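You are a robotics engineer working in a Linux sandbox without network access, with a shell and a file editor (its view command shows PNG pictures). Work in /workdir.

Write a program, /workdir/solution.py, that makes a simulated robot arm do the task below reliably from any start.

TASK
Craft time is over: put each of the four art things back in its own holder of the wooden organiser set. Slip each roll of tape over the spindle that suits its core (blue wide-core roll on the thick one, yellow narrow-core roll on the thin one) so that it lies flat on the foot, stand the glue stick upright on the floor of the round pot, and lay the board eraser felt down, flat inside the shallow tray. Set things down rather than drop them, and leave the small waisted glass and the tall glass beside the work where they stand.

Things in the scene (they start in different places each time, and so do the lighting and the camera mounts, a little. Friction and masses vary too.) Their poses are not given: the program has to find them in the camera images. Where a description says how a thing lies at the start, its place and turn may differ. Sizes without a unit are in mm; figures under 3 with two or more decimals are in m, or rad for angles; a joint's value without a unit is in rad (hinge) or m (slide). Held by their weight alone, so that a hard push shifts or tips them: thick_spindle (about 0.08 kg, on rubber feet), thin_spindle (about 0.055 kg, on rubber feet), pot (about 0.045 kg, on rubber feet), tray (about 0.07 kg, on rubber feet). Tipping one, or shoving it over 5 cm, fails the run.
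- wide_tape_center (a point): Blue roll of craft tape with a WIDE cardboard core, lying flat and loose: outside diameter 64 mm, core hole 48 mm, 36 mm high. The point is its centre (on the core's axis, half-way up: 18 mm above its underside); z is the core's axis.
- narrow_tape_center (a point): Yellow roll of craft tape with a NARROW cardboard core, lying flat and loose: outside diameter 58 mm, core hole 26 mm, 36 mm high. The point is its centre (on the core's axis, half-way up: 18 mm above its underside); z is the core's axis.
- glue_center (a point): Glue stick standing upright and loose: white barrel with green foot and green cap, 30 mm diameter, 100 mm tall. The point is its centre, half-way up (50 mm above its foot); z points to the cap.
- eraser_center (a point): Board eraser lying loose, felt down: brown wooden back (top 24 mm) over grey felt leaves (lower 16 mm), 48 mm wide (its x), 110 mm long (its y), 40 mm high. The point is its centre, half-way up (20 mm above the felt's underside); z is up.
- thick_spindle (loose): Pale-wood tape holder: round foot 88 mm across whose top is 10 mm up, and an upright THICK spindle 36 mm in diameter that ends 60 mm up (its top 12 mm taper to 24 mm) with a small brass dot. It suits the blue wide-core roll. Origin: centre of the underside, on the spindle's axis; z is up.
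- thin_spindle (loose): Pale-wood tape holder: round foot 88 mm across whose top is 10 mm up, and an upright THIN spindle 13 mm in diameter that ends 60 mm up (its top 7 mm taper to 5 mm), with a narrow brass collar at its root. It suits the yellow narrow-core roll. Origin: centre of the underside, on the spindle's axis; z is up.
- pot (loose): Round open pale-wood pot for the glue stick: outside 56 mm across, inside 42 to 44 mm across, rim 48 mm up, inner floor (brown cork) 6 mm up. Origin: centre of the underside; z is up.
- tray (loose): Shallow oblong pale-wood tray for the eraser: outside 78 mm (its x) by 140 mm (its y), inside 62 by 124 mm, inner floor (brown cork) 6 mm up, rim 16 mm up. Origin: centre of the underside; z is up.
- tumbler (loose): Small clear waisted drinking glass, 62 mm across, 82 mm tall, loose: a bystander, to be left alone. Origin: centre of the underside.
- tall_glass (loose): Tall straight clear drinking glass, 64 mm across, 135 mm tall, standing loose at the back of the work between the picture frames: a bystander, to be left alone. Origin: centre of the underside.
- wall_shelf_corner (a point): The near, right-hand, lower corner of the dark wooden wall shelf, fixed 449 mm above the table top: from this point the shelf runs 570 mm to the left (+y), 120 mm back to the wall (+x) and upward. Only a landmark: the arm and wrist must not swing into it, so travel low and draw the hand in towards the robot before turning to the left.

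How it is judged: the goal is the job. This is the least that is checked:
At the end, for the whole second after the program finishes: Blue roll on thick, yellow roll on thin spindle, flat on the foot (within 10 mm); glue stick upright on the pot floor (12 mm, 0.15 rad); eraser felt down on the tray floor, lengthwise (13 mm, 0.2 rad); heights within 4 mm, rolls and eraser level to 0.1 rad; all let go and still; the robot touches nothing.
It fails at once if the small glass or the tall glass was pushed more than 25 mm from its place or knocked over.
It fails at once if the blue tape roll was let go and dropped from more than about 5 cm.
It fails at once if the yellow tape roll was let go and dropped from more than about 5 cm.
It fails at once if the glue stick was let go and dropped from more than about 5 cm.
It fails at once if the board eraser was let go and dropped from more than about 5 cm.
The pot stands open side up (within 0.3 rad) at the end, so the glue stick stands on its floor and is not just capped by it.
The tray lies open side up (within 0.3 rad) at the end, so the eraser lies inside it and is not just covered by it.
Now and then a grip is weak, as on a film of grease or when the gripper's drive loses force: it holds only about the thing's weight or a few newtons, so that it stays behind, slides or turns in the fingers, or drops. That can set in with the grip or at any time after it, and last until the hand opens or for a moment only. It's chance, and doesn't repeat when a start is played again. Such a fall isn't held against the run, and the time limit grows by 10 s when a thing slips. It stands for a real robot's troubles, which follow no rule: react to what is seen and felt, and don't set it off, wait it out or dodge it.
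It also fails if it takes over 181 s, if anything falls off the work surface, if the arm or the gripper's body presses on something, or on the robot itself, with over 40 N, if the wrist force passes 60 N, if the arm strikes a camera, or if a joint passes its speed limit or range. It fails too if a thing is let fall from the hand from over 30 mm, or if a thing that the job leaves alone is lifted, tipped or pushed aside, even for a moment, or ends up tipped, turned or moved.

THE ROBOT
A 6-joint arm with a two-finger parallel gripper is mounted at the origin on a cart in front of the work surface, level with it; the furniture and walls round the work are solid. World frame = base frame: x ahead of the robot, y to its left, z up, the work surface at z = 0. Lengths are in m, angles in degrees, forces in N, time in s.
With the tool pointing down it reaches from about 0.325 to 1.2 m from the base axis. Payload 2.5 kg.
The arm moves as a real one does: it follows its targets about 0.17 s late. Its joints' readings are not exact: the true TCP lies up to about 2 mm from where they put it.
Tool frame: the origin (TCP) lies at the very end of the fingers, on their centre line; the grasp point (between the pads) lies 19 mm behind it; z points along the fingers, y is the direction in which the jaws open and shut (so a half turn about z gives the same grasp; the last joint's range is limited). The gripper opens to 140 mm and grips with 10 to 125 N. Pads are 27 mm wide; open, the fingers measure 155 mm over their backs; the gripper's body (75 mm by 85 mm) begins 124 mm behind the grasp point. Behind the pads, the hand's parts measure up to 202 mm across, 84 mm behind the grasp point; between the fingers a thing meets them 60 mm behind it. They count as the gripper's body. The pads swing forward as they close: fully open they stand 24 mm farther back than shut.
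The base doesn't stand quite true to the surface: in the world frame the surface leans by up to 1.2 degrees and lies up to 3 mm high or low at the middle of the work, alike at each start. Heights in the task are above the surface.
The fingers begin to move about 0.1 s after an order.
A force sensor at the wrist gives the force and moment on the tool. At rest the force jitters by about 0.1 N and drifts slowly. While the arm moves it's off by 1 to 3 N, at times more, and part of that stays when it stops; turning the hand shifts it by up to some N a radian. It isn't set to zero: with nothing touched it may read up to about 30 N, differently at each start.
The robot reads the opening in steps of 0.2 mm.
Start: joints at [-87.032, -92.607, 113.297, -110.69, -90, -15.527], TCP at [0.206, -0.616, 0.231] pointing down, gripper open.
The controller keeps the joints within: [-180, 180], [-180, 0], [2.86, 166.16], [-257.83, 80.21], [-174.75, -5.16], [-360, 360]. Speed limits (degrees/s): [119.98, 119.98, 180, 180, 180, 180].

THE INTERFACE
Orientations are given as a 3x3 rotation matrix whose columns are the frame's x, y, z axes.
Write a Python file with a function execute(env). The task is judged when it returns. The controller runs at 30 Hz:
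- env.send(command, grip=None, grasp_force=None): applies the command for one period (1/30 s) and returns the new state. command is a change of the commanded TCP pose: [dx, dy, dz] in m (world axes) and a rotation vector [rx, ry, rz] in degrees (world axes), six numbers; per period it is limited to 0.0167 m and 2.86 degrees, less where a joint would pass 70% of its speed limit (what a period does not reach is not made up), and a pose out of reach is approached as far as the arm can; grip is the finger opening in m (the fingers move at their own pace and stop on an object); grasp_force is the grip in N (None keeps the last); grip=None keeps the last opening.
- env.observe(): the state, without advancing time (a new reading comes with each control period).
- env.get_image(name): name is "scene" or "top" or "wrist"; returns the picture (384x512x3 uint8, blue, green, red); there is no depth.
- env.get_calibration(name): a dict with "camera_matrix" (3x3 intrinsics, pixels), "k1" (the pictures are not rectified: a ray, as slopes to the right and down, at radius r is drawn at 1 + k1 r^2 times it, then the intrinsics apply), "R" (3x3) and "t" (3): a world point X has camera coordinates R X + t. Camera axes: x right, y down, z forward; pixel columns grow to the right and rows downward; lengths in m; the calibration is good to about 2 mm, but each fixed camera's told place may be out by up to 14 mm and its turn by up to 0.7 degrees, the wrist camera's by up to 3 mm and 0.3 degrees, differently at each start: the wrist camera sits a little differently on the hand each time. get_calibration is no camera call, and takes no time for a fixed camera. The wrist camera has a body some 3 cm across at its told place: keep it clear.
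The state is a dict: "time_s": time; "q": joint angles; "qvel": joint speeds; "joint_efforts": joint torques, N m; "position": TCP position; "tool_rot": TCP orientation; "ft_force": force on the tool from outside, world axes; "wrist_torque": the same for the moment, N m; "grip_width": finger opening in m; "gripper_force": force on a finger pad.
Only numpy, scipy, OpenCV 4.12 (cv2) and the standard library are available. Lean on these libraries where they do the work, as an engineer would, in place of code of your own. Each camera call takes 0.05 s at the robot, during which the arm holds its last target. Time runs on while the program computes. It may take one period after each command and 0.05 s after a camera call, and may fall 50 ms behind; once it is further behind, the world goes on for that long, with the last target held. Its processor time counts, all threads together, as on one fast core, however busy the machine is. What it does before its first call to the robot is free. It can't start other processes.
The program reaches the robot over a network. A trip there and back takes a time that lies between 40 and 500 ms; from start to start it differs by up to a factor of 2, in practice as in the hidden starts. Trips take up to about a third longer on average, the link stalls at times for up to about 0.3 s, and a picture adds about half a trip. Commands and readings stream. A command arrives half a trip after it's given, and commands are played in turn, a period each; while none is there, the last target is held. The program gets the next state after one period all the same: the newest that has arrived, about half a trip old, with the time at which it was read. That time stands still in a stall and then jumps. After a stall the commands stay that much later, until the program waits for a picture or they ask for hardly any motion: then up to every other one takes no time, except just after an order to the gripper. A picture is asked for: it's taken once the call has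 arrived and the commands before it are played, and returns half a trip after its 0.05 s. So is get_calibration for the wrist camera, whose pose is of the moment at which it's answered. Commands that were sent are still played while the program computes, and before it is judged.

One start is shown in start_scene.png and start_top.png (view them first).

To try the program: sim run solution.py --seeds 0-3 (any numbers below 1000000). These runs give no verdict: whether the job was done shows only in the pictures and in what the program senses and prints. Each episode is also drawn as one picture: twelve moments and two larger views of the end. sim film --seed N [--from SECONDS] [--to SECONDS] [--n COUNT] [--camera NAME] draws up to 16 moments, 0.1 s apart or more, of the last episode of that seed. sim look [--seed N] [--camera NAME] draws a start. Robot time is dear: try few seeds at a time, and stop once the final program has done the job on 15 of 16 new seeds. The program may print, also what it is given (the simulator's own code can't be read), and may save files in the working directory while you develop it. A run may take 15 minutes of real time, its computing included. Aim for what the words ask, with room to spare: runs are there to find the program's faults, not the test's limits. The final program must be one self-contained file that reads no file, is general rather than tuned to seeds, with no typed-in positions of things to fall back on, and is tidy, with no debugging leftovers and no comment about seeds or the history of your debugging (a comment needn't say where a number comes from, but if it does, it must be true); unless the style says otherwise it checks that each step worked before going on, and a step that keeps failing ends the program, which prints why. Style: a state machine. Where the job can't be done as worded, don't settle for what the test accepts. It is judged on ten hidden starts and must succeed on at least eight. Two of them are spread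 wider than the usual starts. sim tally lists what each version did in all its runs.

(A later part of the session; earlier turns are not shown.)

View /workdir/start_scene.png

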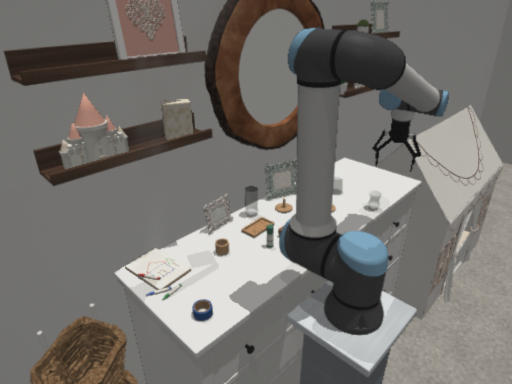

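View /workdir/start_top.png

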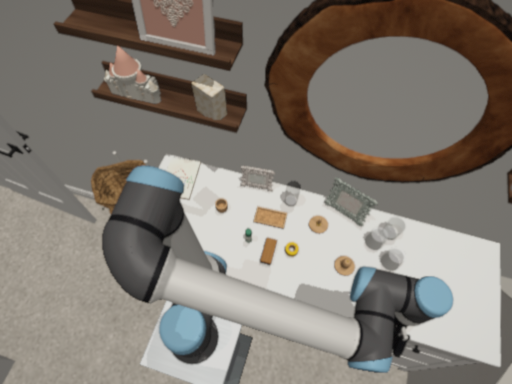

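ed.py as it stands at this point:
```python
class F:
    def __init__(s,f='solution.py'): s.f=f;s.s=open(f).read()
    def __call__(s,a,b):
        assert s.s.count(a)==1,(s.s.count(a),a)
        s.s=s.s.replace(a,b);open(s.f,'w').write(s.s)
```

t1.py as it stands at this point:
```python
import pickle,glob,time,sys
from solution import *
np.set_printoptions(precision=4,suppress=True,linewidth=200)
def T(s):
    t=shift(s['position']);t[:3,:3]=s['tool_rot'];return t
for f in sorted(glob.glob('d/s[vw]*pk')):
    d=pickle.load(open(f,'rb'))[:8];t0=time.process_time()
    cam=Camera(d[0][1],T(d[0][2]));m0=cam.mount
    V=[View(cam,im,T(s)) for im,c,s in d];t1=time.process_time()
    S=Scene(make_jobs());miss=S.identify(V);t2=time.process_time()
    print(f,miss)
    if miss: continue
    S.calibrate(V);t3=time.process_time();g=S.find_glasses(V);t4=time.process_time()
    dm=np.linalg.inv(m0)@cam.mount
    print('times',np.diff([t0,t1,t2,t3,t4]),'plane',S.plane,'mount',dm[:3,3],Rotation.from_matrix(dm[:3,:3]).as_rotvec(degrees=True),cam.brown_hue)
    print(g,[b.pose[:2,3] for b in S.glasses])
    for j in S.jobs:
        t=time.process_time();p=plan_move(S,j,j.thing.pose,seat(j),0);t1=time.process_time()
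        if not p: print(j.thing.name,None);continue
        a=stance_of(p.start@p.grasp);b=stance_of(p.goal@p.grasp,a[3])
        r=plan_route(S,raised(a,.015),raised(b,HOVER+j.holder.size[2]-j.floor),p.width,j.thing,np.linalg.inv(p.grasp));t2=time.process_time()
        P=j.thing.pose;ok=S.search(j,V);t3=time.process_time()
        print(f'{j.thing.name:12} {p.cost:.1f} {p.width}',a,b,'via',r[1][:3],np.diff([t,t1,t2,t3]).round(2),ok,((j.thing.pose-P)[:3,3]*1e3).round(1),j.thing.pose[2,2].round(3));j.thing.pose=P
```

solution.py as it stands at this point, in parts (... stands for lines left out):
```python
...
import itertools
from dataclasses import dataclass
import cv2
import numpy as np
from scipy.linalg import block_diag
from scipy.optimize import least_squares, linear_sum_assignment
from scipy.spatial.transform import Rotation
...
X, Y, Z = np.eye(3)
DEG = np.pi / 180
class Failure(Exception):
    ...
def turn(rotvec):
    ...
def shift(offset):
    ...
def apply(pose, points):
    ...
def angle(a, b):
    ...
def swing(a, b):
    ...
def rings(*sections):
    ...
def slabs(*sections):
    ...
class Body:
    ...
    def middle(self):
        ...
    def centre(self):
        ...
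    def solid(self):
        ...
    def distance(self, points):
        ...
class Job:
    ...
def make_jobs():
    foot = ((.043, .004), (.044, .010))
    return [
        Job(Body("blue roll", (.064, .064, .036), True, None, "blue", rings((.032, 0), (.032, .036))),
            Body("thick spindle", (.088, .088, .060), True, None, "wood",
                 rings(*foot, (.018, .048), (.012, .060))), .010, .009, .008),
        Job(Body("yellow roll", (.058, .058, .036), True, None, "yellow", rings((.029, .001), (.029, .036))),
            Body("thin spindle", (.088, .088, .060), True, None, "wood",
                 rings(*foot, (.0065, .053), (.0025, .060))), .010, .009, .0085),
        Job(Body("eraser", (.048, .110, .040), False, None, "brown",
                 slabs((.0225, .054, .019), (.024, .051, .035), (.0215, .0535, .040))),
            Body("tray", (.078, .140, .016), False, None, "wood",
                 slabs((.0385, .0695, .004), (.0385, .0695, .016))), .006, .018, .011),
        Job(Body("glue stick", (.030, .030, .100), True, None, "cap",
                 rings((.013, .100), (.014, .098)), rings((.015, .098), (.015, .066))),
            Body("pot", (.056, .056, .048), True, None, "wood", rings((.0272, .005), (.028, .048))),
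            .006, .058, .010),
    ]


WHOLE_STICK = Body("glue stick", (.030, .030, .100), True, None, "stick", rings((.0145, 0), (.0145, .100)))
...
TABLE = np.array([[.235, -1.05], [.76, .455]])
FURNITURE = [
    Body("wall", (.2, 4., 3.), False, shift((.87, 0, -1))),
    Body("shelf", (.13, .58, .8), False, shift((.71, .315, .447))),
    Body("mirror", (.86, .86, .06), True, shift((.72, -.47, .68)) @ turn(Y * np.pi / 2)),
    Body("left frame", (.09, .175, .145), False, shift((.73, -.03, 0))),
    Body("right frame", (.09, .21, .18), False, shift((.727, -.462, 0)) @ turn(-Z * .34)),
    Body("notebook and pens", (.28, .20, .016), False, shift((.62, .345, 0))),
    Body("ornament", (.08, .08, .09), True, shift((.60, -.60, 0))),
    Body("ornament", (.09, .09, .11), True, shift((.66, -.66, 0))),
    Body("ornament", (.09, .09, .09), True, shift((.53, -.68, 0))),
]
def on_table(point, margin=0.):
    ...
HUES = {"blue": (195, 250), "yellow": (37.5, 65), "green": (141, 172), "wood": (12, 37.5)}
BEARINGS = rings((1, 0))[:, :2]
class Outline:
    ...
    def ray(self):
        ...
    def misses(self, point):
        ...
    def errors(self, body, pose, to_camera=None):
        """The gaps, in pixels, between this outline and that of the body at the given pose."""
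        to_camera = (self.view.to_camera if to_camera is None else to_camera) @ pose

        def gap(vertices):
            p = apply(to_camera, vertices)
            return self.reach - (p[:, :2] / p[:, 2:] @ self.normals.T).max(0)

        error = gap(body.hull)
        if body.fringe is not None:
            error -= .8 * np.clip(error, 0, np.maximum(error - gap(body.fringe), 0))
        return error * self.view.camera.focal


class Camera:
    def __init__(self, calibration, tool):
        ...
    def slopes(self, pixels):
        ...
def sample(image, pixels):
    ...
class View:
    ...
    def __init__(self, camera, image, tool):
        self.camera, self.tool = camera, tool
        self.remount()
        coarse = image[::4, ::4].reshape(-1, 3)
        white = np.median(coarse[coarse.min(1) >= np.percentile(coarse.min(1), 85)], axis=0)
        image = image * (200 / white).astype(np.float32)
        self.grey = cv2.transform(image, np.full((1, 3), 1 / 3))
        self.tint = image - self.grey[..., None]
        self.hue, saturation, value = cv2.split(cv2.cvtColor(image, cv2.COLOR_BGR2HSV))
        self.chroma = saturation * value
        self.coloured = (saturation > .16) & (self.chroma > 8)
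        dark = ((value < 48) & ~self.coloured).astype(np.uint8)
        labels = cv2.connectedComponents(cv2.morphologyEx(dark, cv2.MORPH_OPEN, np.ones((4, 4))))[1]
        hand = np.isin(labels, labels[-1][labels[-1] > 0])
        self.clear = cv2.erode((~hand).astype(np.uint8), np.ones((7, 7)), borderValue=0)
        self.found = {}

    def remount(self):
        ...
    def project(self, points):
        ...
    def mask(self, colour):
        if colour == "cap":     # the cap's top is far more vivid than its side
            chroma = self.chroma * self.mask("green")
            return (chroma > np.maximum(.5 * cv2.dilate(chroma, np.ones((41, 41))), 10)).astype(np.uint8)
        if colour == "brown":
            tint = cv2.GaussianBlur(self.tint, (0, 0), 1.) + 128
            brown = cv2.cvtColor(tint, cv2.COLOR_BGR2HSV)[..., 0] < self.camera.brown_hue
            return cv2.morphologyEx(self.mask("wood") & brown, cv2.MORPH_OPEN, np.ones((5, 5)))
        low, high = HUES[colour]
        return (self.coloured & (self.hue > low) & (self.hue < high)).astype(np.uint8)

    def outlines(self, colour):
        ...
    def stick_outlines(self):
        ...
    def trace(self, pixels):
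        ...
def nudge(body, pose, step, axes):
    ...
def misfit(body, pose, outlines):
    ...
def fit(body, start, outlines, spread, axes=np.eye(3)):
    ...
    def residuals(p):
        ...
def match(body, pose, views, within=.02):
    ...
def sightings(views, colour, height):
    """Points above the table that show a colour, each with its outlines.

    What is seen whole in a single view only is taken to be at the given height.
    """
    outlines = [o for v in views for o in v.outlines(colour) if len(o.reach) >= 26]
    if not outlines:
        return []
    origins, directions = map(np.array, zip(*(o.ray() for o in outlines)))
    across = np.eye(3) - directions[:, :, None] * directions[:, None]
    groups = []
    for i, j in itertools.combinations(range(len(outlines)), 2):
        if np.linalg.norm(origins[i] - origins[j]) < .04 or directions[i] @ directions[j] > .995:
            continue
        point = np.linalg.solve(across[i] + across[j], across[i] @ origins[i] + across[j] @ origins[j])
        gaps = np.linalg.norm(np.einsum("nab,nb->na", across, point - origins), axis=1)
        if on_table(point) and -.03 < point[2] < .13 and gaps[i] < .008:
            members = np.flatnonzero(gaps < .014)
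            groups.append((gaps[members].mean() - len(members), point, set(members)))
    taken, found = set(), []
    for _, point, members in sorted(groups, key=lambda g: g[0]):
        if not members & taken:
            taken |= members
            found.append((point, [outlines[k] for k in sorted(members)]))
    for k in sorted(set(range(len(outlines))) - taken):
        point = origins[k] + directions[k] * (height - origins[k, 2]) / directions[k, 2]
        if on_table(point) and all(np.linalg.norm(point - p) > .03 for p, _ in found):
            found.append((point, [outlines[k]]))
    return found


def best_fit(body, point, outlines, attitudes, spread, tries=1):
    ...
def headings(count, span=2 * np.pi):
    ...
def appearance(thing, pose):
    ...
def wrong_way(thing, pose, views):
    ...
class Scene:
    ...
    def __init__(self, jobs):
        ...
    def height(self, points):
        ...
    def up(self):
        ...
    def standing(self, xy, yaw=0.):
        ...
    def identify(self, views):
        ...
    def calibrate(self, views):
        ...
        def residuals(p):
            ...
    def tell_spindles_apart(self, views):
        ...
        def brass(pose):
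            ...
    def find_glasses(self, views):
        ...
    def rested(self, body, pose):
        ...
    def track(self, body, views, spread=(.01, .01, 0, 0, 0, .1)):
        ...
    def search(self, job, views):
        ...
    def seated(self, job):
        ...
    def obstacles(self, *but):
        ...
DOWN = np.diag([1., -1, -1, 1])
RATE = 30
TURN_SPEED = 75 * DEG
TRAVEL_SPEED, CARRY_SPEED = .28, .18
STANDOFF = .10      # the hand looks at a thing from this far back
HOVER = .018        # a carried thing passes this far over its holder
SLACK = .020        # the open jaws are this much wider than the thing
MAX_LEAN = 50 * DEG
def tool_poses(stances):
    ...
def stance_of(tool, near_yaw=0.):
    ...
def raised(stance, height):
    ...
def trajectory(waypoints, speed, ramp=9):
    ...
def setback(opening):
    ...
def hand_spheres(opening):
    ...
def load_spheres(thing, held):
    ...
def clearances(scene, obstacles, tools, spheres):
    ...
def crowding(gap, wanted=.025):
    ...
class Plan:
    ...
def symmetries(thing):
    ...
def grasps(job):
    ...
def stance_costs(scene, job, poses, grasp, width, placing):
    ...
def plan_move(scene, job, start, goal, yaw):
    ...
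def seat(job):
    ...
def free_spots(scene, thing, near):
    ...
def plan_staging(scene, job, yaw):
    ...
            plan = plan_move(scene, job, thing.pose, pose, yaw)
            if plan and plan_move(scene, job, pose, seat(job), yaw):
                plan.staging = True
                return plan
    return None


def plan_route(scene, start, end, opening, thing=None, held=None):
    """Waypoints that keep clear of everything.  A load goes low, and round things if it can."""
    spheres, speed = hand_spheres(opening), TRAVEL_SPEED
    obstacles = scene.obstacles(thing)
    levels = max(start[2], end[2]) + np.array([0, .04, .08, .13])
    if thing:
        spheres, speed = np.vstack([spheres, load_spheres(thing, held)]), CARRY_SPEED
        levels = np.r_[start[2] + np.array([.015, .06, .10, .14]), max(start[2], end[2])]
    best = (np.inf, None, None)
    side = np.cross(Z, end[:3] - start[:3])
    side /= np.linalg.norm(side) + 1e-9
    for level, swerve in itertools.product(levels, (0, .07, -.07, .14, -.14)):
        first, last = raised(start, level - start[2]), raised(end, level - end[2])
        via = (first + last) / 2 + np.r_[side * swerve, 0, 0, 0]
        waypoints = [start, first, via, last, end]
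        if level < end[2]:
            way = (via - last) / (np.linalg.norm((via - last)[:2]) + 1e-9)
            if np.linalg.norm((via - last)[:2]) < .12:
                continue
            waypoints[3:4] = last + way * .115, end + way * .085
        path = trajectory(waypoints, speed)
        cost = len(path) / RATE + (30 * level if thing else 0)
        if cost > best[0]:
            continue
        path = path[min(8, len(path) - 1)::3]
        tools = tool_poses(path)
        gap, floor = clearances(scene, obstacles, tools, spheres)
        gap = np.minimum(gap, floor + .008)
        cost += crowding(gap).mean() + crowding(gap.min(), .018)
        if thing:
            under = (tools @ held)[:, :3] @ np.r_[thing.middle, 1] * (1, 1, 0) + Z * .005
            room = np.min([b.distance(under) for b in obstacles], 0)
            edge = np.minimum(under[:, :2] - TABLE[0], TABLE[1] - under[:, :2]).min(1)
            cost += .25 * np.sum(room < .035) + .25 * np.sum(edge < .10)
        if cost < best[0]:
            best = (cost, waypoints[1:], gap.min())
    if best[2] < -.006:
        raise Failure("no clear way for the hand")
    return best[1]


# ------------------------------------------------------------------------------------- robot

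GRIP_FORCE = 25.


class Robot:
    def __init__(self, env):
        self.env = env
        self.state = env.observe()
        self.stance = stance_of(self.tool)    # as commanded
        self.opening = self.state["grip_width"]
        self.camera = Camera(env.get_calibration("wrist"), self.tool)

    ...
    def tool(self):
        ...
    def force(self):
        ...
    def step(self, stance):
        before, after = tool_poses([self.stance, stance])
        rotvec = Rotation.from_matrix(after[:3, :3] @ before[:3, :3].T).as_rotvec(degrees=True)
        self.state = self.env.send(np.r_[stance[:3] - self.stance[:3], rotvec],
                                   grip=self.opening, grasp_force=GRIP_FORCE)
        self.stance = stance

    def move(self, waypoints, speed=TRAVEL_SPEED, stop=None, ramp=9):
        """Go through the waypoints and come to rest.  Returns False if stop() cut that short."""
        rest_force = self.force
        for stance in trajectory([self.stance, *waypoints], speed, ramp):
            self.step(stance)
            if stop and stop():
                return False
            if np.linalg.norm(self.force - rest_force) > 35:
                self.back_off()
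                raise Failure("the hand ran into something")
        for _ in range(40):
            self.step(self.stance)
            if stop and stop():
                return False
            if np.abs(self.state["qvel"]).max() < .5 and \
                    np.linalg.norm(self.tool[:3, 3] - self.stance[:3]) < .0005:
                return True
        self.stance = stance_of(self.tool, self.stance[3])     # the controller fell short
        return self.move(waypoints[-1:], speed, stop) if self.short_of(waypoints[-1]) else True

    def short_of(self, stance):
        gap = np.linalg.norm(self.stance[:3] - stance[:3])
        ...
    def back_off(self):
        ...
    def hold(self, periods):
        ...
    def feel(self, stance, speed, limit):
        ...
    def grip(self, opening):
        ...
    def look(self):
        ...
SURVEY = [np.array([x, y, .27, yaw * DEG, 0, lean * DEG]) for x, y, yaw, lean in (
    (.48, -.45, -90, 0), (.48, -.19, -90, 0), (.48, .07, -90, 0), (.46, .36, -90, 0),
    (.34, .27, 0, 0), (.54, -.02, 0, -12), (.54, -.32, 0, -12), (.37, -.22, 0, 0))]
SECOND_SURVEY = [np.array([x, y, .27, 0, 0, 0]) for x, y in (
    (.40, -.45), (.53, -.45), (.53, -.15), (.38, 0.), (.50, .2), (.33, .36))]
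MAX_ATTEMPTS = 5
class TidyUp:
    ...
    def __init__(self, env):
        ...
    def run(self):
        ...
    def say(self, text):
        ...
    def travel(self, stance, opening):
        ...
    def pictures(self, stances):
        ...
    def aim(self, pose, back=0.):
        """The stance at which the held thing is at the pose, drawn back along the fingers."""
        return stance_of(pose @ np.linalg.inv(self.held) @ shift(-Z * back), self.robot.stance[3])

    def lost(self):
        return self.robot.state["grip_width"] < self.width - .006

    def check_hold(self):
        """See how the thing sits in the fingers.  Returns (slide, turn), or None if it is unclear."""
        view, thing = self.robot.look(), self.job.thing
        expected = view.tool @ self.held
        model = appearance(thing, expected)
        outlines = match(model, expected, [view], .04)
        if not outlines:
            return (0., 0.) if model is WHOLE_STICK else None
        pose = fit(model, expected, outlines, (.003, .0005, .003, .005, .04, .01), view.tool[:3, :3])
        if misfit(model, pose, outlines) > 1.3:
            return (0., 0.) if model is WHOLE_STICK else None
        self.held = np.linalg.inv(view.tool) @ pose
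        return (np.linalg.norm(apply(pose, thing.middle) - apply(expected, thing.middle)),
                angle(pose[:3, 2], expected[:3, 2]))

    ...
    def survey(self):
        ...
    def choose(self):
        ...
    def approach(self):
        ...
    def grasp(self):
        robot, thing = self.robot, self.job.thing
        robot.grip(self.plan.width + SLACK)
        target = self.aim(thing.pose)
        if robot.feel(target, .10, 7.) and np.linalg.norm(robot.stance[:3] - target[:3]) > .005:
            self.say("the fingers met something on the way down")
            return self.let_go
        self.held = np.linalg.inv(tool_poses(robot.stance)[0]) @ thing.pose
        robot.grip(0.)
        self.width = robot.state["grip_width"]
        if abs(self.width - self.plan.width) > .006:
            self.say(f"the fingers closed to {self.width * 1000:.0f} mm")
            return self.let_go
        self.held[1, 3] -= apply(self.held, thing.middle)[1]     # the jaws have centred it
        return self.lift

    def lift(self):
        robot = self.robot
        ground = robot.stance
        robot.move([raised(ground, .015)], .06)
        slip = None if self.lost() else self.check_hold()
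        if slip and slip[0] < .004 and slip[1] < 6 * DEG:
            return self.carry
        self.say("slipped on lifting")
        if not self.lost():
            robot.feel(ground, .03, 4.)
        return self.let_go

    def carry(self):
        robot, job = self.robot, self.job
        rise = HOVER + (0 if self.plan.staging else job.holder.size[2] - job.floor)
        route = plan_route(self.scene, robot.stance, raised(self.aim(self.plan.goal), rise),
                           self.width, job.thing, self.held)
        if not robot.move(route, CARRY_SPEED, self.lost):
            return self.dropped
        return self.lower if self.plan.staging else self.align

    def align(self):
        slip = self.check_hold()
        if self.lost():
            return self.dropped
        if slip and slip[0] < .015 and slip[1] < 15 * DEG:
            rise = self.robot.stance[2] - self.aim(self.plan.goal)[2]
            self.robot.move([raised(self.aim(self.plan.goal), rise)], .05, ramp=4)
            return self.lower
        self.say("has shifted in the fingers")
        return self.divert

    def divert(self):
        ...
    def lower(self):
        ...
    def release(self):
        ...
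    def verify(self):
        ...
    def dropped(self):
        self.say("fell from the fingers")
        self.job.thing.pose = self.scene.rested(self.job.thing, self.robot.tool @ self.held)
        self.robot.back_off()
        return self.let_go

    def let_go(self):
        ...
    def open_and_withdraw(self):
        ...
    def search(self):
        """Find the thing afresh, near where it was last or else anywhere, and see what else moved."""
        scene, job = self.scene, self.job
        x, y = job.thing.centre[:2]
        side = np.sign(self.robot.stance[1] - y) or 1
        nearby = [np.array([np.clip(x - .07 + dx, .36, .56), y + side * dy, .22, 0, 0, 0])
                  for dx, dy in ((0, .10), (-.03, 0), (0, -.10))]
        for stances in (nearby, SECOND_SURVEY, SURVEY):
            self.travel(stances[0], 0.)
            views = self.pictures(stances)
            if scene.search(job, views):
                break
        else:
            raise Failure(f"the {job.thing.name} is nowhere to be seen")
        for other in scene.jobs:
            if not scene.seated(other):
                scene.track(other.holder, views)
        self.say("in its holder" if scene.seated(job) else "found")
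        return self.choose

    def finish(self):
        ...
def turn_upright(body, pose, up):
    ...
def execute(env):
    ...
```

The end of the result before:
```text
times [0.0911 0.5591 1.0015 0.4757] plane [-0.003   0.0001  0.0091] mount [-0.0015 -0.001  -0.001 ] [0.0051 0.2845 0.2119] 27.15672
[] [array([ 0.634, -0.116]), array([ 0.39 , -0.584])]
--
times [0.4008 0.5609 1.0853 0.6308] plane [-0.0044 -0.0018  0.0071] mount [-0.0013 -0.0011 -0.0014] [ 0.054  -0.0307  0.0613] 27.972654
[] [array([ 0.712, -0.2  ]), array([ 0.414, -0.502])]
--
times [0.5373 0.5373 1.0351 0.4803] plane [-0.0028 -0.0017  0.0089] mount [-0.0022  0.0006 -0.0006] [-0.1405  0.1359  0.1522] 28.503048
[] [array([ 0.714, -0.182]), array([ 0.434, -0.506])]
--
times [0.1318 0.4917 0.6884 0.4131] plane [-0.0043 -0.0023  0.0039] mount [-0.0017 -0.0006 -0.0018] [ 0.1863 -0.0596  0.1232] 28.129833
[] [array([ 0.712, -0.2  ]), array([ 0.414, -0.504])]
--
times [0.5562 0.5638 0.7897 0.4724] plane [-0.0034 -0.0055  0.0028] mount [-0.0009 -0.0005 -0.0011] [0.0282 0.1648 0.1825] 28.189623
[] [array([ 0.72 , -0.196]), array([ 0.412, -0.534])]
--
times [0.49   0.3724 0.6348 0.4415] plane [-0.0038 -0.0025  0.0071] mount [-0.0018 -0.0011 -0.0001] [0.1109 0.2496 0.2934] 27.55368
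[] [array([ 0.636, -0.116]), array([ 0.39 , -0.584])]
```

```bash
cd /workdir; python3 - <<'E'
from ed import F
R=F()
R("""max_nfev=15, ftol=1e-5, x_scale="jac",
                                tr_options={"atol": 1e-10, "btol": 1e-10, "maxiter": 200}).x)""","max_nfev=12, ftol=1e-3).x)")
E
cat > tail.py <<'E'


# ---- development logging
import pickle as _pk, traceback as _tb, os as _os
np.set_printoptions(precision=1, suppress=True, linewidth=200)
_L = dict(states=[], views=[], ev=[])
_step, _look, _hold, _feel = Robot.step, Robot.look, TidyUp.check_hold, Robot.feel
def _s(self, st):
    _step(self, st); s = self.state
    _L['states'].append(np.r_[s['time_s'], s['position'], st[:3], s['ft_force'], s['grip_width'], s['gripper_force']])
def _l(self):
    im = self.env.get_image("wrist"); self.state = self.env.observe()
    _L['views'].append((self.state['time_s'], im, self.tool, _L.get('state')))
    return View(self.camera, im, self.tool)
def _h(self):
    h = self.held.copy(); r = _hold(self); m = self.job.thing.middle
    _L['ev'].append(('hold', len(_L['views']) - 1, self.job.thing.name, h))
    print('      hold', None if r is None else (round(r[0]*1e3,1), round(r[1]/DEG,1)), (apply(self.held, m) - apply(h, m))*1e3, 'w', round(self.width*1e3,1), 'F', round(self.robot.state['gripper_force'],1))
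    return r
Robot.step, Robot.look, TidyUp.check_hold = _s, _l, _h
def _hook(T, state): return state
def execute(env):
    T = TidyUp(env); _L['cal'] = env.get_calibration('top'); _L['cam'] = dict(T.robot.camera.__dict__)
    key = int(abs(T.robot.force[0]) * 1000)
    try:
        state = T.survey
        while state:
            n = _L['state'] = state.__name__; t = T.robot.state['time_s']
            _L['ev'].append((n, t))
            if n == 'release': print('      gap', ((T.robot.stance - T.aim(T.plan.goal))[2]*1e3).round(1), 'peakF', np.ptp(np.array(_L['states'][-90:])[:, 7:10], axis=0))
            if n == 'approach': p0 = T.job.thing.pose.copy(); print(f'      {t:.1f} plan', T.job.thing.name, round(T.plan.cost,1), T.plan.width, T.plan.staging, stance_of(T.plan.start@T.plan.grasp)*[1e3,1e3,1e3,57.3,57.3,57.3], stance_of(T.plan.goal@T.plan.grasp)*[1e3,1e3,1e3,57.3,57.3,57.3])
            state = _hook(T, state())
            if n == 'approach': print('      refine', (T.job.thing.pose - p0)[:3, 3]*1e3)
            if n == 'survey': print('      key', key, 'plane', T.scene.plane*1e3, [g.pose[:2,3]*1e3 for g in T.scene.glasses]); _L['cam2'] = dict(T.robot.camera.__dict__); _L['scene'] = [(b.name, b.pose.copy()) for b in T.scene.bodies + T.scene.glasses]; _L['plane'] = T.scene.plane
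            if n in ('verify', 'search'):
                r = np.linalg.inv(T.job.holder.pose) @ T.job.thing.pose; print('      rel', r[:3, 3]*1e3, 'tilt', round(np.degrees(np.arccos(min(1,r[2,2]))),1), 'yaw', round(np.degrees(np.arcsin(r[0,1])),1))
    except Failure as f: print('Stopped:', f)
    except Exception: print(_tb.format_exc())
    finally:
        _pk.dump(_L, open(f'd/run_{key}.pk', 'wb'))
E
cat > go <<'E'
#!/bin/bash
cat solution.py tail.py $2 > dev.py; sim run dev.py --seeds $1
E
chmod +x go; time ./go 0,1
```

```text
seed 0: ran (67.33 s, 0.82 s of it while the program computed)
  peaks (forces smoothed over 0.04 s; joint_speed as a share of its limit): {'wrist_N': 44.62, 'joint_speed': 0.45}
  printed:
      18.9 s  everything found
          key 3898 plane [-5.2 -1.   5.9] [array([ 636., -116.]), array([ 390., -584.])]
          18.9 plan yellow roll 0.2 0.058 False [ 505.5 -307.9   -1.1    0.     0.3    0.1] [ 488.5 -502.6    7.8    0.     0.3    0.1]
          refine [-1.4  0.1  0. ]
          hold (np.float64(10.4), np.float64(4.6)) [ 0.3 -0.1 10.4] w 57.7 F 8.1
      26.1 s  yellow roll: slipped on lifting
      35.6 s  yellow roll: found
          rel [ 13.6 194.9   0.2] tilt 0.3 yaw 4.4
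          35.6 plan blue roll 0.2 0.064 False [ 516.9 -142.6   -1.     0.     0.3    0.1] [543.2  29.8  10.   -0.5   0.3   0.1]
          refine [-1.2 -0.2  0. ]
          hold (np.float64(1.3), np.float64(0.5)) [-1.  -0.2  0.9] w 62.7 F 25.3
          hold (np.float64(0.1), np.float64(0.1)) [-0.  -0.1  0. ] w 62.7 F 25.3
          gap -0.3 peakF [13.3  3.7 45.4]
      51.4 s  blue roll: in its holder
          rel [ 0.8 -0.   9.4] tilt 0.3 yaw 0.0
          51.4 plan glue stick 1.0 0.03 False [443.6 334.   54.5   0.    0.3   0.1] [576.  129.3  59.1   0.4   0.3   0.1]
          refine [ 0.3 -1.2  0. ]
          hold (np.float64(2.4), np.float64(1.5)) [ 0.3  0.  -2.3] w 28.9 F 24.8
          hold (np.float64(2.1), np.float64(1.2)) [ 0.3  0.1 -2. ] w 28.9 F 24.8
          gap 4.9 peakF [ 3.5  2.3 12.7]
      65.8 s  glue stick: does not look seated
          rel [ 0.7 -0.1  6. ] tilt 0.0 yaw -0.0
    Stopped: no clear way for the hand
seed 1: ran (85.48 s, 0.98 s of it while the program computed)
  peaks (forces smoothed over 0.04 s; joint_speed as a share of its limit): {'wrist_N': 2.48, 'joint_speed': 0.45}
  printed:
      17.1 s  everything found
          key 1151 plane [-6.2 -2.9  6.8] [array([ 712., -182.]), array([ 306., -548.])]
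          17.1 plan glue stick 0.4 0.03 False [ 393.2 -252.6   50.1  -15.     0.4    0.2] [ 597.  -162.4   56.2  -15.     0.4    0.2]
          refine [-0.5  1.1  0. ]
          hold None [0. 0. 0.] w 28.9 F 25.0
      22.9 s  glue stick: slipped on lifting
      30.8 s  glue stick: found
          rel [-202.   -94.4    0.1] tilt 0.4 yaw -7.8
          30.8 plan glue stick 0.4 0.03 False [ 393.6 -252.6   50.3   -8.1    0.    -0. ] [ 597.3 -161.9   56.2  -15.9    0.4    0.2]
          refine [0.2 1.2 0. ]
          hold None [0. 0. 0.] w 28.9 F 25.9
      36.2 s  glue stick: slipped on lifting
      44.1 s  glue stick: found
          rel [-199.9  -98.3    0.2] tilt 0.4 yaw -1.0
          44.1 plan glue stick 0.3 0.03 False [ 393.7 -252.5   50.3  -16.     0.    -0. ] [ 597.2 -161.9   56.2  -17.1    0.4    0.2]
          refine [-0.3  0.5  0. ]
          hold None [0. 0. 0.] w 28.9 F 24.8
      49.5 s  glue stick: slipped on lifting
      57.3 s  glue stick: found
          rel [-198.5 -100.9    0.2] tilt 0.4 yaw -1.2
          57.3 plan glue stick 0.3 0.03 False [ 394.  -252.8   50.3  -16.6    0.    -0. ] [ 597.2 -162.    56.2  -17.8    0.4    0.1]
          refine [-0.2  0.6  0. ]
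          hold None [0. 0. 0.] w 28.9 F 24.8
      62.7 s  glue stick: slipped on lifting
      70.5 s  glue stick: found
          rel [-198.1 -101.4    0.2] tilt 0.4 yaw -1.8
          70.5 plan glue stick 0.3 0.03 False [ 394.2 -253.    50.3  -16.     0.    -0. ] [ 597.2 -162.    56.2  -17.8    0.4    0.1]
          refine [-0.2  0.6  0. ]
          hold None [0. 0. 0.] w 28.9 F 24.8
      75.9 s  glue stick: slipped on lifting
      84.0 s  glue stick: found
          rel [-198.  -101.4    0.2] tilt 0.4 yaw -1.2
    Stopped: the glue stick is not in its holder after 5 attempts
seed 0 drawn, picture: /workdir/pics/film_9_0.png
seed 1 drawn, picture: /workdir/pics/film_9_1.png
2 run

real	3m54.065s
user	0m0.065s
sys	0m0.036s
```

```bash
cd /workdir; cat > v.py <<'E'
import pickle,sys,cv2,numpy as np
np.set_printoptions(precision=1,suppress=True,linewidth=200)
L=pickle.load(open(f'd/run_{sys.argv[1]}.pk','rb'))
if sys.argv[2]=='im':
    idx=[int(i) for i in sys.argv[3].split(',')] if len(sys.argv)>3 else [i for i,v in enumerate(L['views']) if v[3] not in('survey','search')]
    o=[]
    for i in idx:
        t,im,_,n=L['views'][i];im=im.copy() if len(sys.argv)>4 else im[70:350,116:396].copy();cv2.putText(im,f'{i} {n} {t:.1f}',(2,14),0,.5,(0,0,255));o.append(im)
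    k=3 if len(sys.argv)>4 else 6
    o+=[o[0]*0]*(-len(o)%k);cv2.imwrite('d/z.png',np.vstack([np.hstack(o[i:i+k]) for i in range(0,len(o),k)]))
elif sys.argv[2]=='ev': print([(e[0],round(e[1],1)) for e in L['ev'] if e[0]!='hold'])
else:
    S=np.array(L['states']);S=S[(S[:,0]>float(sys.argv[2]))&(S[:,0]<float(sys.argv[3]))]
    for s in S[::int(sys.argv[4])]: print(f'{s[0]:.2f}',s[1:4]*1e3,f'{s[6]*1e3:.1f}',s[7:10]-S[0,7:10],f'{s[10]*1e3:.1f} {s[11]:.1f}')
E
python3 v.py 3898 ev; python3 v.py 3898 23 27 3; echo; python3 v.py 3898 45 50 2; python3 v.py 1151 im 8,9; cp d/z.png d/z2.png; python3 v.py 3898 im
```

View /workdir/d/z.png

View /workdir/d/z2.png

```text
[('survey', 0.0), ('choose', 18.9), ('approach', 18.9), ('grasp', 21.9), ('lift', 24.6), ('let_go', 27.3), ('search', 29.5), ('choose', 35.6), ('approach', 35.6), ('grasp', 37.8), ('lift', 40.3), ('carry', 41.8), ('align', 44.8), ('lower', 45.4), ('release', 49.0), ('verify', 51.0), ('choose', 51.4), ('approach', 51.4), ('grasp', 54.0), ('lift', 56.5), ('carry', 57.9), ('align', 60.6), ('lower', 61.2), ('release', 63.4), ('verify', 65.4), ('search', 65.8)]
23.02 [ 505.2 -308.4   66.8] 13.9 [0. 0. 0.] 78.1 0.0
23.11 [ 505.  -308.3   58.5] 4.1 [0.4 0.1 0.4] 78.1 0.0
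23.20 [ 504.9 -308.3   49.4] -0.9 [ 0.1 -0.   0.4] 78.1 0.0
23.31 [ 504.7 -308.2   38.6] -1.1 [ 0.3 -0.2  0.3] 78.1 0.0
23.42 [ 504.6 -308.1   27.7] -1.1 [1.  0.  0.5] 78.1 0.0
23.52 [ 504.4 -308.    17.7] -1.1 [ 0.8  0.7 -0.1] 78.1 0.0
23.61 [ 504.2 -307.9    9. ] -1.1 [ 1.4 -0.3 -0.6] 78.1 0.0
23.71 [ 504.  -307.7    2.5] -1.1 [ 0.3 -0.5 -0. ] 78.1 0.0
23.81 [ 503.9 -307.7   -0. ] -1.1 [ 1.3 -0.2 -0.1] 78.1 0.0
23.92 [ 504.  -307.8   -0.8] -1.1 [ 1.1 -0.5  0.1] 78.1 0.0
24.01 [ 504.  -307.8   -1. ] -1.1 [ 0.9 -0.3  0.3] 78.1 0.0
24.06 [ 504.  -307.8   -1. ] -1.1 [ 1.  -0.3  0.1] 78.1 0.0
24.06 [ 504.  -307.8   -1. ] -1.1 [ 1.  -0.3  0.1] 78.1 0.0
24.28 [ 504.  -307.9   -1.1] -1.1 [ 1.1 -0.3  0.1] 75.6 0.0
24.40 [ 504.2 -308.    -0.8] -1.1 [-0.6  1.2  5.9] 57.9 24.4
24.50 [ 504.2 -308.    -0.8] -1.1 [-0.2  0.7  5.5] 57.9 24.4
24.61 [ 504.1 -307.9   -1. ] -1.1 [ 1.1 -0.3  0.5] 56.1 16.9
24.72 [ 504.1 -307.9   -1. ] -0.4 [ 1.1 -0.6  0.4] 56.3 8.5
24.82 [ 504.1 -307.9   -1. ] 3.1 [ 1.  -0.5  0.5] 56.3 8.1
24.88 [ 504.1 -307.9   -1. ] 8.8 [ 1.2 -0.5  0.6] 56.3 8.1
24.97 [ 504.1 -307.8   -1. ] 12.9 [ 1.1 -0.4  0.6] 56.3 8.1
25.11 [ 503.9 -307.7   -0.6] 13.9 [ 0.9 -0.4 -1.1] 56.3 7.9
25.22 [ 503.9 -307.7    2.1] 13.9 [ 1.3 -0.9 -0.4] 56.3 7.4
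25.30 [ 504.  -307.7    5.7] 13.9 [ 0.9 -0.6 -0.2] 56.3 6.8
25.42 [ 504.1 -307.8   10.6] 13.9 [ 0.9  0.2 -0.1] 56.3 6.1
25.51 [ 504.1 -307.8   12.7] 13.9 [ 1.2 -0.6 -0.2] 56.1 8.0
25.60 [ 504.1 -307.8   13.5] 13.9 [ 1.1 -0.7 -0.5] 56.1 8.1
26.12 [ 504.  -307.8   13.9] 13.9 [ 0.9 -0.4 -0.4] 56.1 8.1
26.24 [ 504.  -307.8   13.9] 13.9 [ 0.9 -0.4 -0.4] 56.1 8.1
26.32 [ 504.  -307.8   13.9] 12.4 [ 0.9 -0.4 -0.4] 56.1 8.1
26.43 [ 504.  -307.8   13.9] 9.4 [ 1.  -0.4 -0.5] 56.1 8.1
26.52 [ 504.  -307.8   13.9] 6.4 [ 0.9 -0.3 -0.2] 56.1 8.1
26.64 [ 504.1 -307.8   13.2] 3.4 [0.9 0.4 1.3] 56.1 8.3
26.73 [ 504.1 -307.9   11.7] 0.5 [0.8 0.  1.3] 56.1 8.6
26.84 [ 504.1 -307.8    8.7] -1.0 [0.1 0.2 1.2] 56.1 9.2
26.92 [ 504.1 -307.8    6.5] -1.1 [1.  0.5 1. ] 56.1 9.7
26.92 [ 504.1 -307.8    6.5] -1.1 [1.  0.5 1. ] 56.1 9.7

45.27 [544.3  29.5  78.9] 78.9 [0. 0. 0.] 62.5 25.3
45.33 [544.3  29.5  78.9] 78.9 [-0.   0.1 -0. ] 62.5 25.3
45.40 [544.3  29.6  78.9] 78.9 [0.  0.1 0. ] 62.5 25.3
45.47 [544.3  29.6  78.9] 78.9 [-0.   0.1 -0.1] 62.5 25.3
45.55 [544.3  29.6  78.9] 78.9 [ 0.   0.1 -0. ] 62.5 25.3
45.56 [544.3  29.5  78.9] 78.5 [-0.  0. -0.] 62.5 25.3
45.63 [544.3  29.6  78.9] 76.3 [0.1 0.2 0.1] 62.5 25.3
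45.72 [544.3  29.5  78.9] 73.1 [ 0.1  0.3 -0. ] 62.5 25.3
45.81 [544.3  29.5  78.9] 69.8 [-0.   0.1  0.1] 62.5 25.3
45.86 [544.3  29.5  78.9] 66.4 [-0.   0.1  0. ] 62.5 25.3
45.93 [544.3  29.5  78.8] 63.1 [-0.1  0.3  0.2] 62.5 25.3
45.98 [544.3  29.5  78.6] 59.8 [0.1 0.1 0.2] 62.5 25.3
46.08 [544.4  29.5  76.4] 56.4 [-0.  -0.   0.3] 62.5 25.3
46.14 [544.4  29.5  73.9] 53.1 [0.2 0.4 0.4] 62.5 25.3
46.19 [544.3  29.5  71.7] 49.8 [-0.1 -0.1  0. ] 62.5 25.3
46.27 [544.3  29.5  67.8] 46.4 [ 0.5 -0.3 -0. ] 62.5 25.3
46.34 [544.3  29.5  64.5] 43.1 [-0.2  0.2 -0.8] 62.5 25.3
46.40 [544.3  29.5  61.6] 39.8 [ 0.2  0.7 -0.2] 62.5 25.3
46.48 [544.3  29.5  57.8] 36.4 [ 0.5  0.8 -0.6] 62.5 25.3
46.53 [544.3  29.5  55. ] 33.1 [ 0.1  0.4 -0. ] 62.5 25.3
46.60 [544.3  29.5  51.7] 29.8 [ 0.6 -0.4  0.5] 62.5 25.3
46.67 [544.3  29.5  47.9] 26.4 [-0.3  0.8 -0.2] 62.5 25.3
46.74 [544.3  29.5  44.5] 23.1 [-0.7  0.3  0.5] 62.5 25.3
46.78 [544.3  29.5  42.5] 19.8 [-0.2  0.6 -0.1] 62.5 25.3
46.87 [544.3  29.5  38.3] 16.8 [ 0.1  1.  -0.1] 62.5 25.3
46.94 [544.3  29.5  34.5] 15.2 [ 0.   0.6 -0.3] 62.5 25.3
47.01 [544.3  29.5  31.2] 14.9 [-0.3  0.1 -0.3] 62.5 25.3
47.07 [544.3  29.5  28.3] 14.9 [-0.4 -0.1  0.5] 62.5 25.3
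47.09 [544.3  29.5  27.1] 14.9 [-0.3  0.5  1. ] 62.5 25.3
47.18 [544.3  29.5  22.5] 14.9 [ 0.2 -0.1 -0.3] 62.5 25.3
47.26 [544.3  29.5  19.2] 14.9 [ 0.3  0.4 -0.4] 62.5 25.3
47.31 [544.2  29.5  17.5] 14.9 [ 0.6  0.3 -0.3] 62.5 25.3
47.38 [544.2  29.5  16. ] 14.9 [ 0.2  0.5 -0. ] 62.5 25.3
47.46 [544.2  29.5  15.3] 14.9 [-0.   0.2  0.2] 62.5 25.3
47.53 [544.2  29.5  15.1] 14.9 [ 0.1 -0.1 -0.1] 62.5 25.3
47.61 [544.3  29.5  15. ] 14.9 [-0.1  0.2 -0. ] 62.5 25.3
47.68 [544.2  29.5  14.9] 14.9 [-0.   0.2  0.2] 62.5 25.3
47.73 [544.3  29.5  14.9] 14.5 [-0.   0.1  0. ] 62.5 25.3
47.79 [544.3  29.5  14.9] 14.0 [0.1 0.1 0. ] 62.5 25.3
47.87 [544.3  29.5  14.9] 13.5 [0.1 0.1 0.1] 62.5 25.3
47.92 [544.3  29.5  14.9] 12.9 [0.1 0.1 0. ] 62.5 25.3
48.00 [544.3  29.5  14.9] 12.4 [-0.   0.1  0.2] 62.5 25.3
48.04 [544.3  29.5  14.7] 11.9 [0.1 0.1 0.3] 62.5 25.3
48.14 [544.3  29.5  14.3] 11.3 [-0.   0.1  0. ] 62.5 25.3
48.20 [544.3  29.5  14. ] 10.8 [0.2 0.1 0.1] 62.5 25.3
48.27 [544.3  29.5  13.4] 10.3 [-0.1 -0.1  0.1] 62.5 25.3
48.33 [544.3  29.5  13. ] 9.7 [0.2 0.  0.3] 62.5 25.3
48.39 [544.3  29.5  12.6] 9.2 [0.1 0.3 0.1] 62.5 25.3
48.43 [544.3  29.5  12.3] 8.7 [ 0.2  0.1 -0.1] 62.5 25.3
48.51 [544.3  29.5  11.7] 8.1 [-0.1 -0.   0.3] 62.5 25.3
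48.58 [544.3  29.5  11.1] 7.6 [-0.1  0.1  0.3] 62.5 25.3
48.67 [544.4  29.5  10.5] 7.4 [-1.3  1.2  7.3] 62.5 25.8
48.73 [544.7  29.4  10.3] 10.6 [-5.8  1.6 19.8] 62.7 26.6
48.81 [545.2  29.3  10.1] 10.6 [-9.3  2.5 30.3] 62.7 27.4
48.86 [545.4  29.2  10. ] 10.6 [-11.3   2.8  37.5] 62.7 27.9
48.94 [545.9  29.1   9.8] 10.6 [-12.    3.3  44.5] 62.7 28.3
48.99 [546.   29.1   9.9] 10.6 [-9.9  2.5 36.8] 62.7 27.8
49.08 [545.5  29.2  10.4] 10.6 [ 1.6 -0.6  4.7] 62.5 25.5
49.14 [544.9  29.3  10.6] 10.6 [0.3 0.3 2.5] 62.5 25.3
49.21 [544.6  29.4  10.6] 10.6 [0.2 0.3 1.2] 62.5 25.2
49.27 [544.4  29.4  10.6] 10.6 [0.1 0.2 0.6] 62.5 25.2
49.34 [544.3  29.5  10.6] 10.6 [-0.1  0.3  0.8] 65.0 0.0
49.40 [544.3  29.4  10.7] 10.6 [-0.   0.1  1. ] 78.1 0.0
49.48 [544.3  29.4  10.6] 10.6 [0.  0.2 0.8] 79.9 0.0
49.54 [544.3  29.4  10.6] 11.2 [0.  0.2 0.8] 79.9 0.0
49.60 [544.3  29.5  10.7] 14.3 [0.1 0.3 0.8] 79.9 0.0
49.67 [544.3  29.5  10.7] 21.2 [0.2 0.2 0.8] 79.9 0.0
49.73 [544.3  29.4  10.7] 30.6 [0.1 0.3 0.9] 79.9 0.0
49.81 [544.3  29.5  10.7] 40.6 [0.1 0.1 0.7] 79.9 0.0
49.87 [544.2  29.5  11. ] 50.6 [0.1 0.2 0.3] 79.9 0.0
49.94 [544.1  29.5  12.9] 60.6 [ 0.   0.6 -0.3] 79.9 0.0
49.98 [544.   29.5  15.3] 70.6 [ 0.2  0.2 -0.6] 79.9 0.0
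```

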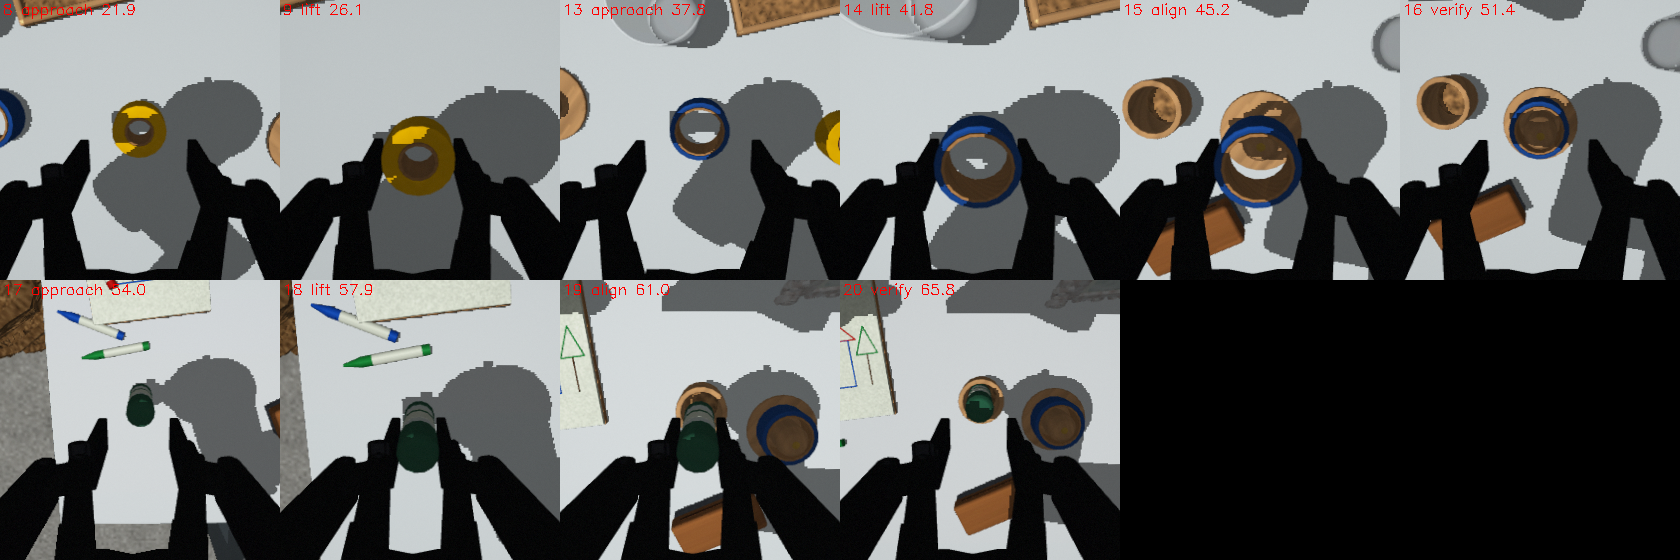

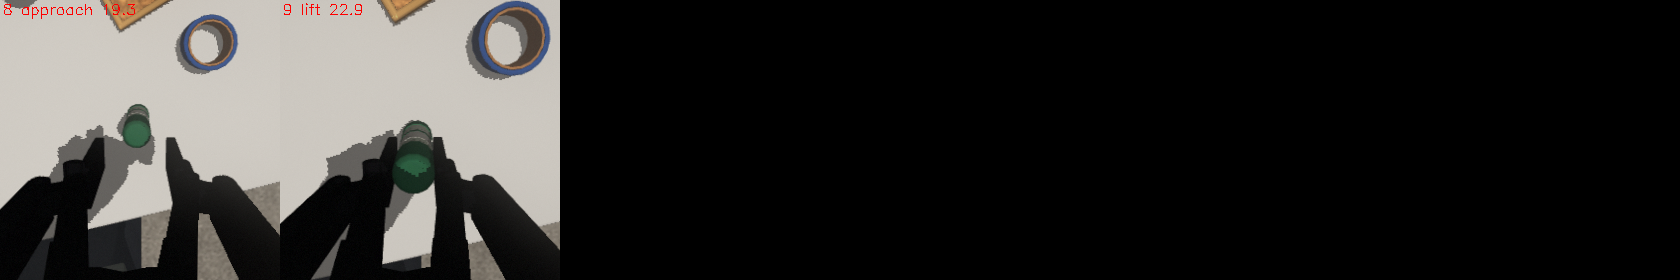

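```bash
cd /workdir; python3 - <<'E'
from ed import F
R=F()
R("""        if colour == "cap":     # the cap's top is far more vivid than its side
            chroma = self.chroma * self.mask("green")
            return (chroma > np.maximum(.5 * cv2.dilate(chroma, np.ones((41, 41))), 10)).astype(np.uint8)
""","")
R("""        self.chroma = saturation * value
        self.coloured = (saturation > .16) & (self.chroma > 8)""","""        self.coloured = (saturation > .16) & (saturation * value > 8)""")
R.s=R.s.replace('"cap"','"green"')
R("rings((.015, .098), (.015, .066))","rings((.015, .096), (.015, 0))")
R("error -= .8 * np.clip(error, 0, np.maximum(error - gap(body.fringe), 0))","error -= np.clip(error, 0, np.maximum(error - gap(body.fringe), 0))")
R("""                mask = cv2.morphologyEx(self.mask(colour), cv2.MORPH_OPEN, np.ones((3, 3))) \\
                    if colour == "wood" else self.mask(colour)
""","""                mask = self.mask(colour)
                if colour in ("wood", "green"):
                    mask = cv2.morphologyEx(mask, cv2.MORPH_OPEN, np.ones((3, 3)))
""")
R("""    outlines = [o for v in views for o in v.outlines(colour) if len(o.reach) >= 26]""","""    outlines = [o for v in views for o in v.outlines(colour) if len(o.reach) >= 24]""")
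# routes
a=R.s.index("def plan_route");b=R.s.index("# ----",a)
R(R.s[a:b],'''def routes(start, end, rises):
    """Candidate lists of waypoints, each with the height at which it crosses the table."""
    yield [start, end], max(start[2], end[2])
    side = np.cross(Z, end[:3] - start[:3])
    side /= np.linalg.norm(side) + 1e-9
    for level, swerve in itertools.product(np.r_[start[2] + rises, end[2]], (0, .07, -.07, .14, -.14)):
        first, last = raised(start, max(level - start[2], 0)), raised(end, level - end[2])
        via = raised(first + last, level - first[2]) / 2 + np.r_[side * swerve, 0, 0, 0]
        distance = np.linalg.norm((via - last)[:2])
        if level < end[2] and distance > .12:    # climb just before the end
            way = (via - last) / distance
            yield [start, first, via, last + way * .115, end + way * .085, end], level
        else:
            yield [start, first, via, last, end], level


def plan_route(scene, start, end, opening, thing=None, held=None):
    """Waypoints that keep clear of everything.  A load goes low, and round things if it can."""
    spheres, speed = hand_spheres(opening), TRAVEL_SPEED
    if thing:
        spheres, speed = np.vstack([spheres, load_spheres(thing, held)]), CARRY_SPEED
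    obstacles = scene.obstacles(thing)
    best_cost, best, best_gap = np.inf, None, None
    for waypoints, level in routes(start, end, np.array([.01, .06, .10, .14])):
        path = trajectory(waypoints, speed)
        cost = len(path) / RATE + (20 * level if thing else 0)
        if cost > best_cost:
            continue
        tools = tool_poses(path[::3])
        gap, floor = clearances(scene, obstacles, tools, spheres)
        gap = np.minimum(gap, floor + .008)
        cost += crowding(gap).mean() + 2 * crowding(gap.min(), .018)
        if thing:
            under = (tools @ held)[:, :3] @ np.r_[thing.middle, 1] * (1, 1, 0) + Z * .005
            room = np.min([b.distance(under) for b in obstacles], 0)
            edge = np.minimum(under[:, :2] - TABLE[0], TABLE[1] - under[:, :2]).min(1)
            cost += .25 * np.sum(room < .035) + .25 * np.sum(edge < .12)
        if cost < best_cost:
            best_cost, best, best_gap = cost, waypoints[1:], gap.min() - min(gap[0], gap[-1], 0)
    if best_gap < -.003:
        raise Failure("no clear way for the hand")
    return best


''')
R("GRIP_FORCE = 25.","FIRM_GRIP = 25.\nLIGHT_GRIP = 10.    # for setting down: the thing gives in the fingers before the force grows large")
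R("grasp_force=GRIP_FORCE","grasp_force=self.squeeze")
R("""        self.opening = self.state["grip_width"]
""","""        self.opening = self.state["grip_width"]
        self.squeeze = FIRM_GRIP
""")
R("""        self.stance = stance_of(self.tool, self.stance[3])     # the controller fell short
        return self.move(waypoints[-1:], speed, stop) if self.short_of(waypoints[-1]) else True

    def short_of(self, stance):
        gap = np.linalg.norm(self.stance[:3] - stance[:3])
        if gap > .01:
            raise Failure("the arm cannot reach its target")
        return False
""","""        self.stance = stance_of(self.tool, self.stance[3])     # the controller fell short
        if np.linalg.norm(self.stance[:3] - waypoints[-1][:3]) > .03:
            raise Failure("the arm cannot reach its target")
        return True
""")
R("""        robot.grip(0.)
""","""        robot.squeeze = FIRM_GRIP
        robot.grip(0.)
""")
R("""        if slip and slip[0] < .004 and slip[1] < 6 * DEG:
            return self.carry
        self.say("slipped on lifting")
        if not self.lost():
            robot.feel(ground, .03, 4.)
        return self.let_go
""","""        if slip and slip[0] < .004 and slip[1] < 6 * DEG and not self.weak():
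            return self.carry
        self.say("the grip does not hold")
        if self.lost():
            return self.let_go
        robot.squeeze = LIGHT_GRIP
        robot.feel(ground, .03, 4.)
        self.open_and_withdraw()
        return self.choose
""")
R("""    def check_hold(self):""","""    def weak(self):
        return self.robot.state["gripper_force"] < .55 * self.robot.squeeze

    def check_hold(self):""")
R("""        if not robot.move(route, CARRY_SPEED, self.lost):
            return self.dropped
""","""        robot.squeeze = FIRM_GRIP
        if not robot.move(route, CARRY_SPEED, self.lost):
            return self.dropped
""")
R("""        touched = robot.feel(raised(target, .004), .025 if self.plan.staging else .05, 5.) \\
            or robot.feel(raised(target, -.004), .008, 2.)""","""        robot.squeeze = LIGHT_GRIP
        robot.hold(4)
        touched = robot.feel(raised(target, .003), .025 if self.plan.staging else .05, 5.) \\
            or robot.feel(raised(target, -.005), .004, 1.5)""")
R("""        self.robot.back_off()
        return self.let_go""","""        self.robot.move([self.robot.stance])
        return self.let_go""")
R("np.clip(x - .07 + dx, .36, .56)","np.clip(x - .07, .39, .52) + dx")
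R("""        pose = fit(model, expected, outlines, (.003, .0005, .003, .005, .04, .01), view.tool[:3, :3])
""","""        pose = fit(model, expected, outlines, spread, view.tool[:3, :3])
""")
R("def check_hold(self):","def check_hold(self, spread):")
R("else self.check_hold()","else self.check_hold((.002, .0005, .0015, .005, .02, .01))")
R("slip = self.check_hold()","slip = self.check_hold((.001, .0003, .004, .005, .03, .005))")
T=F('tail.py');T("def _h(self):","def _h(self, sp):");T("_hold(self);","_hold(self, sp);");T("(round(r[0]*1e3,1), round(r[1]/DEG,1))","np.array([r[0]*1e3, r[1]/DEG])")
E
OMP_NUM_THREADS=1 python3 t1.py | grep -E "^glue|^d/" | cut -c1-60,130-
cat > t3.py <<'E'
import pickle,sys
from solution import *
np.set_printoptions(precision=1,suppress=True,linewidth=200)
def load(k):
    L=pickle.load(open(f'd/run_{k}.pk','rb'));cam=Camera.__new__(Camera);cam.__dict__.update(L['cam2'])
    S=Scene(make_jobs());S.plane=L['plane']
    for b,(n,p) in zip(S.bodies,L['scene']): b.pose=p
    S.glasses=[Body(n,(.07,.07,.135 if 'tall' in n else .082),True,p) for n,p in L['scene'][8:]]
    return L,S,lambda i:View(cam,L['views'][i][1],L['views'][i][2])
if __name__=='__main__':
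  for k in sys.argv[1:]:
    L,S,V=load(k)
    for e in L['ev']:
        if e[0]=='hold':
            v=V(e[1]);b=next(b for b in S.bodies if b.name==e[2]);P=v.tool@e[3];O=match(b,P,[v],.04)
            if not O: print(e[1],'none');continue
            p=fit(b,P,O,(.002, .0005, .0015, .005, .02, .01),v.tool[:3,:3])
            print(e[1],e[2],len(O[0].reach),round(misfit(b,P,O),2),round(misfit(b,p,O),2),v.tool[:3,:3].T@(apply(p,b.middle)-apply(P,b.middle))*1e3,round(angle(p[:3,2],P[:3,2])/DEG,1))
E
python3 t3.py 3898 1151
```

```text
d/sv0_3898.pk []
glue stick   0.9 0.03 [ 0.444   0.3338  0.058  -0.      0.004509 0.1934 0.083 ] [0.03 0.21 0.04] True [-0.  -0.8  0.1] 1.0
d/sv1_5900.pk []
glue stick   3.3 0.03 [ 0.5309 -0.1169  0.0525  0.2618  0.00.5909 -0.119   0.1183] [0.07 0.21 0.11] True [ 0.2 -0.6  0.1] 1.0
d/sv2_3947.pk []
glue stick   0.3 0.03 [0.3601 0.3523 0.0586 0.     0.009  0..0706 0.1196] [0.03 0.47 0.04] True [-0.1 -0.   0.1] 1.0
d/sw0_5900.pk []
glue stick   3.6 0.03 [ 0.5359 -0.1159  0.0533  0.2612  0.07.5961 -0.1181  0.1191] [0.06 0.22 0.15] True [ 0.2 -0.4  0.1] 1.0
d/sw1_4870.pk []
glue stick   0.6 0.03 [ 0.3887 -0.4103  0.0529 -1.0472  0.00.5758 -0.4681  0.0779] [0.04 0.26 0.08] True [ 0.1 -0.5  0.1] 1.0
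d/sw2_3898.pk []
glue stick   1.3 0.03 [0.4441 0.3335 0.0565 0.     0.0072 0.0.0815] [0.04 0.33 0.1 ] True [ 0.2 -0.6  0.1] 1.0
9 yellow roll 27 1.62 0.89 [ 1.2 -0.1  7.2] 3.3
14 blue roll 25 0.58 0.14 [-0.9 -0.2  0.7] 0.3
15 blue roll 25 0.25 0.25 [ 0.  -0.1 -0. ] 0.0
18 glue stick 21 0.35 0.06 [-0.6 -0.1 -0.2] 0.1
19 glue stick 21 0.39 0.05 [-0.6 -0.  -0.2] 0.1
9 glue stick 23 0.56 0.11 [-1.1 -0.3 -0.5] 0.2
14 glue stick 23 0.81 0.1 [-1.7 -0.4 -0.7] 0.3
19 glue stick 24 0.6 0.09 [-1.4 -0.3 -0.5] 0.3
24 glue stick 21 0.67 0.12 [-1.3 -0.3 -0.5] 0.3
29 glue stick 22 0.64 0.08 [-1.4 -0.3 -0.5] 0.3
```

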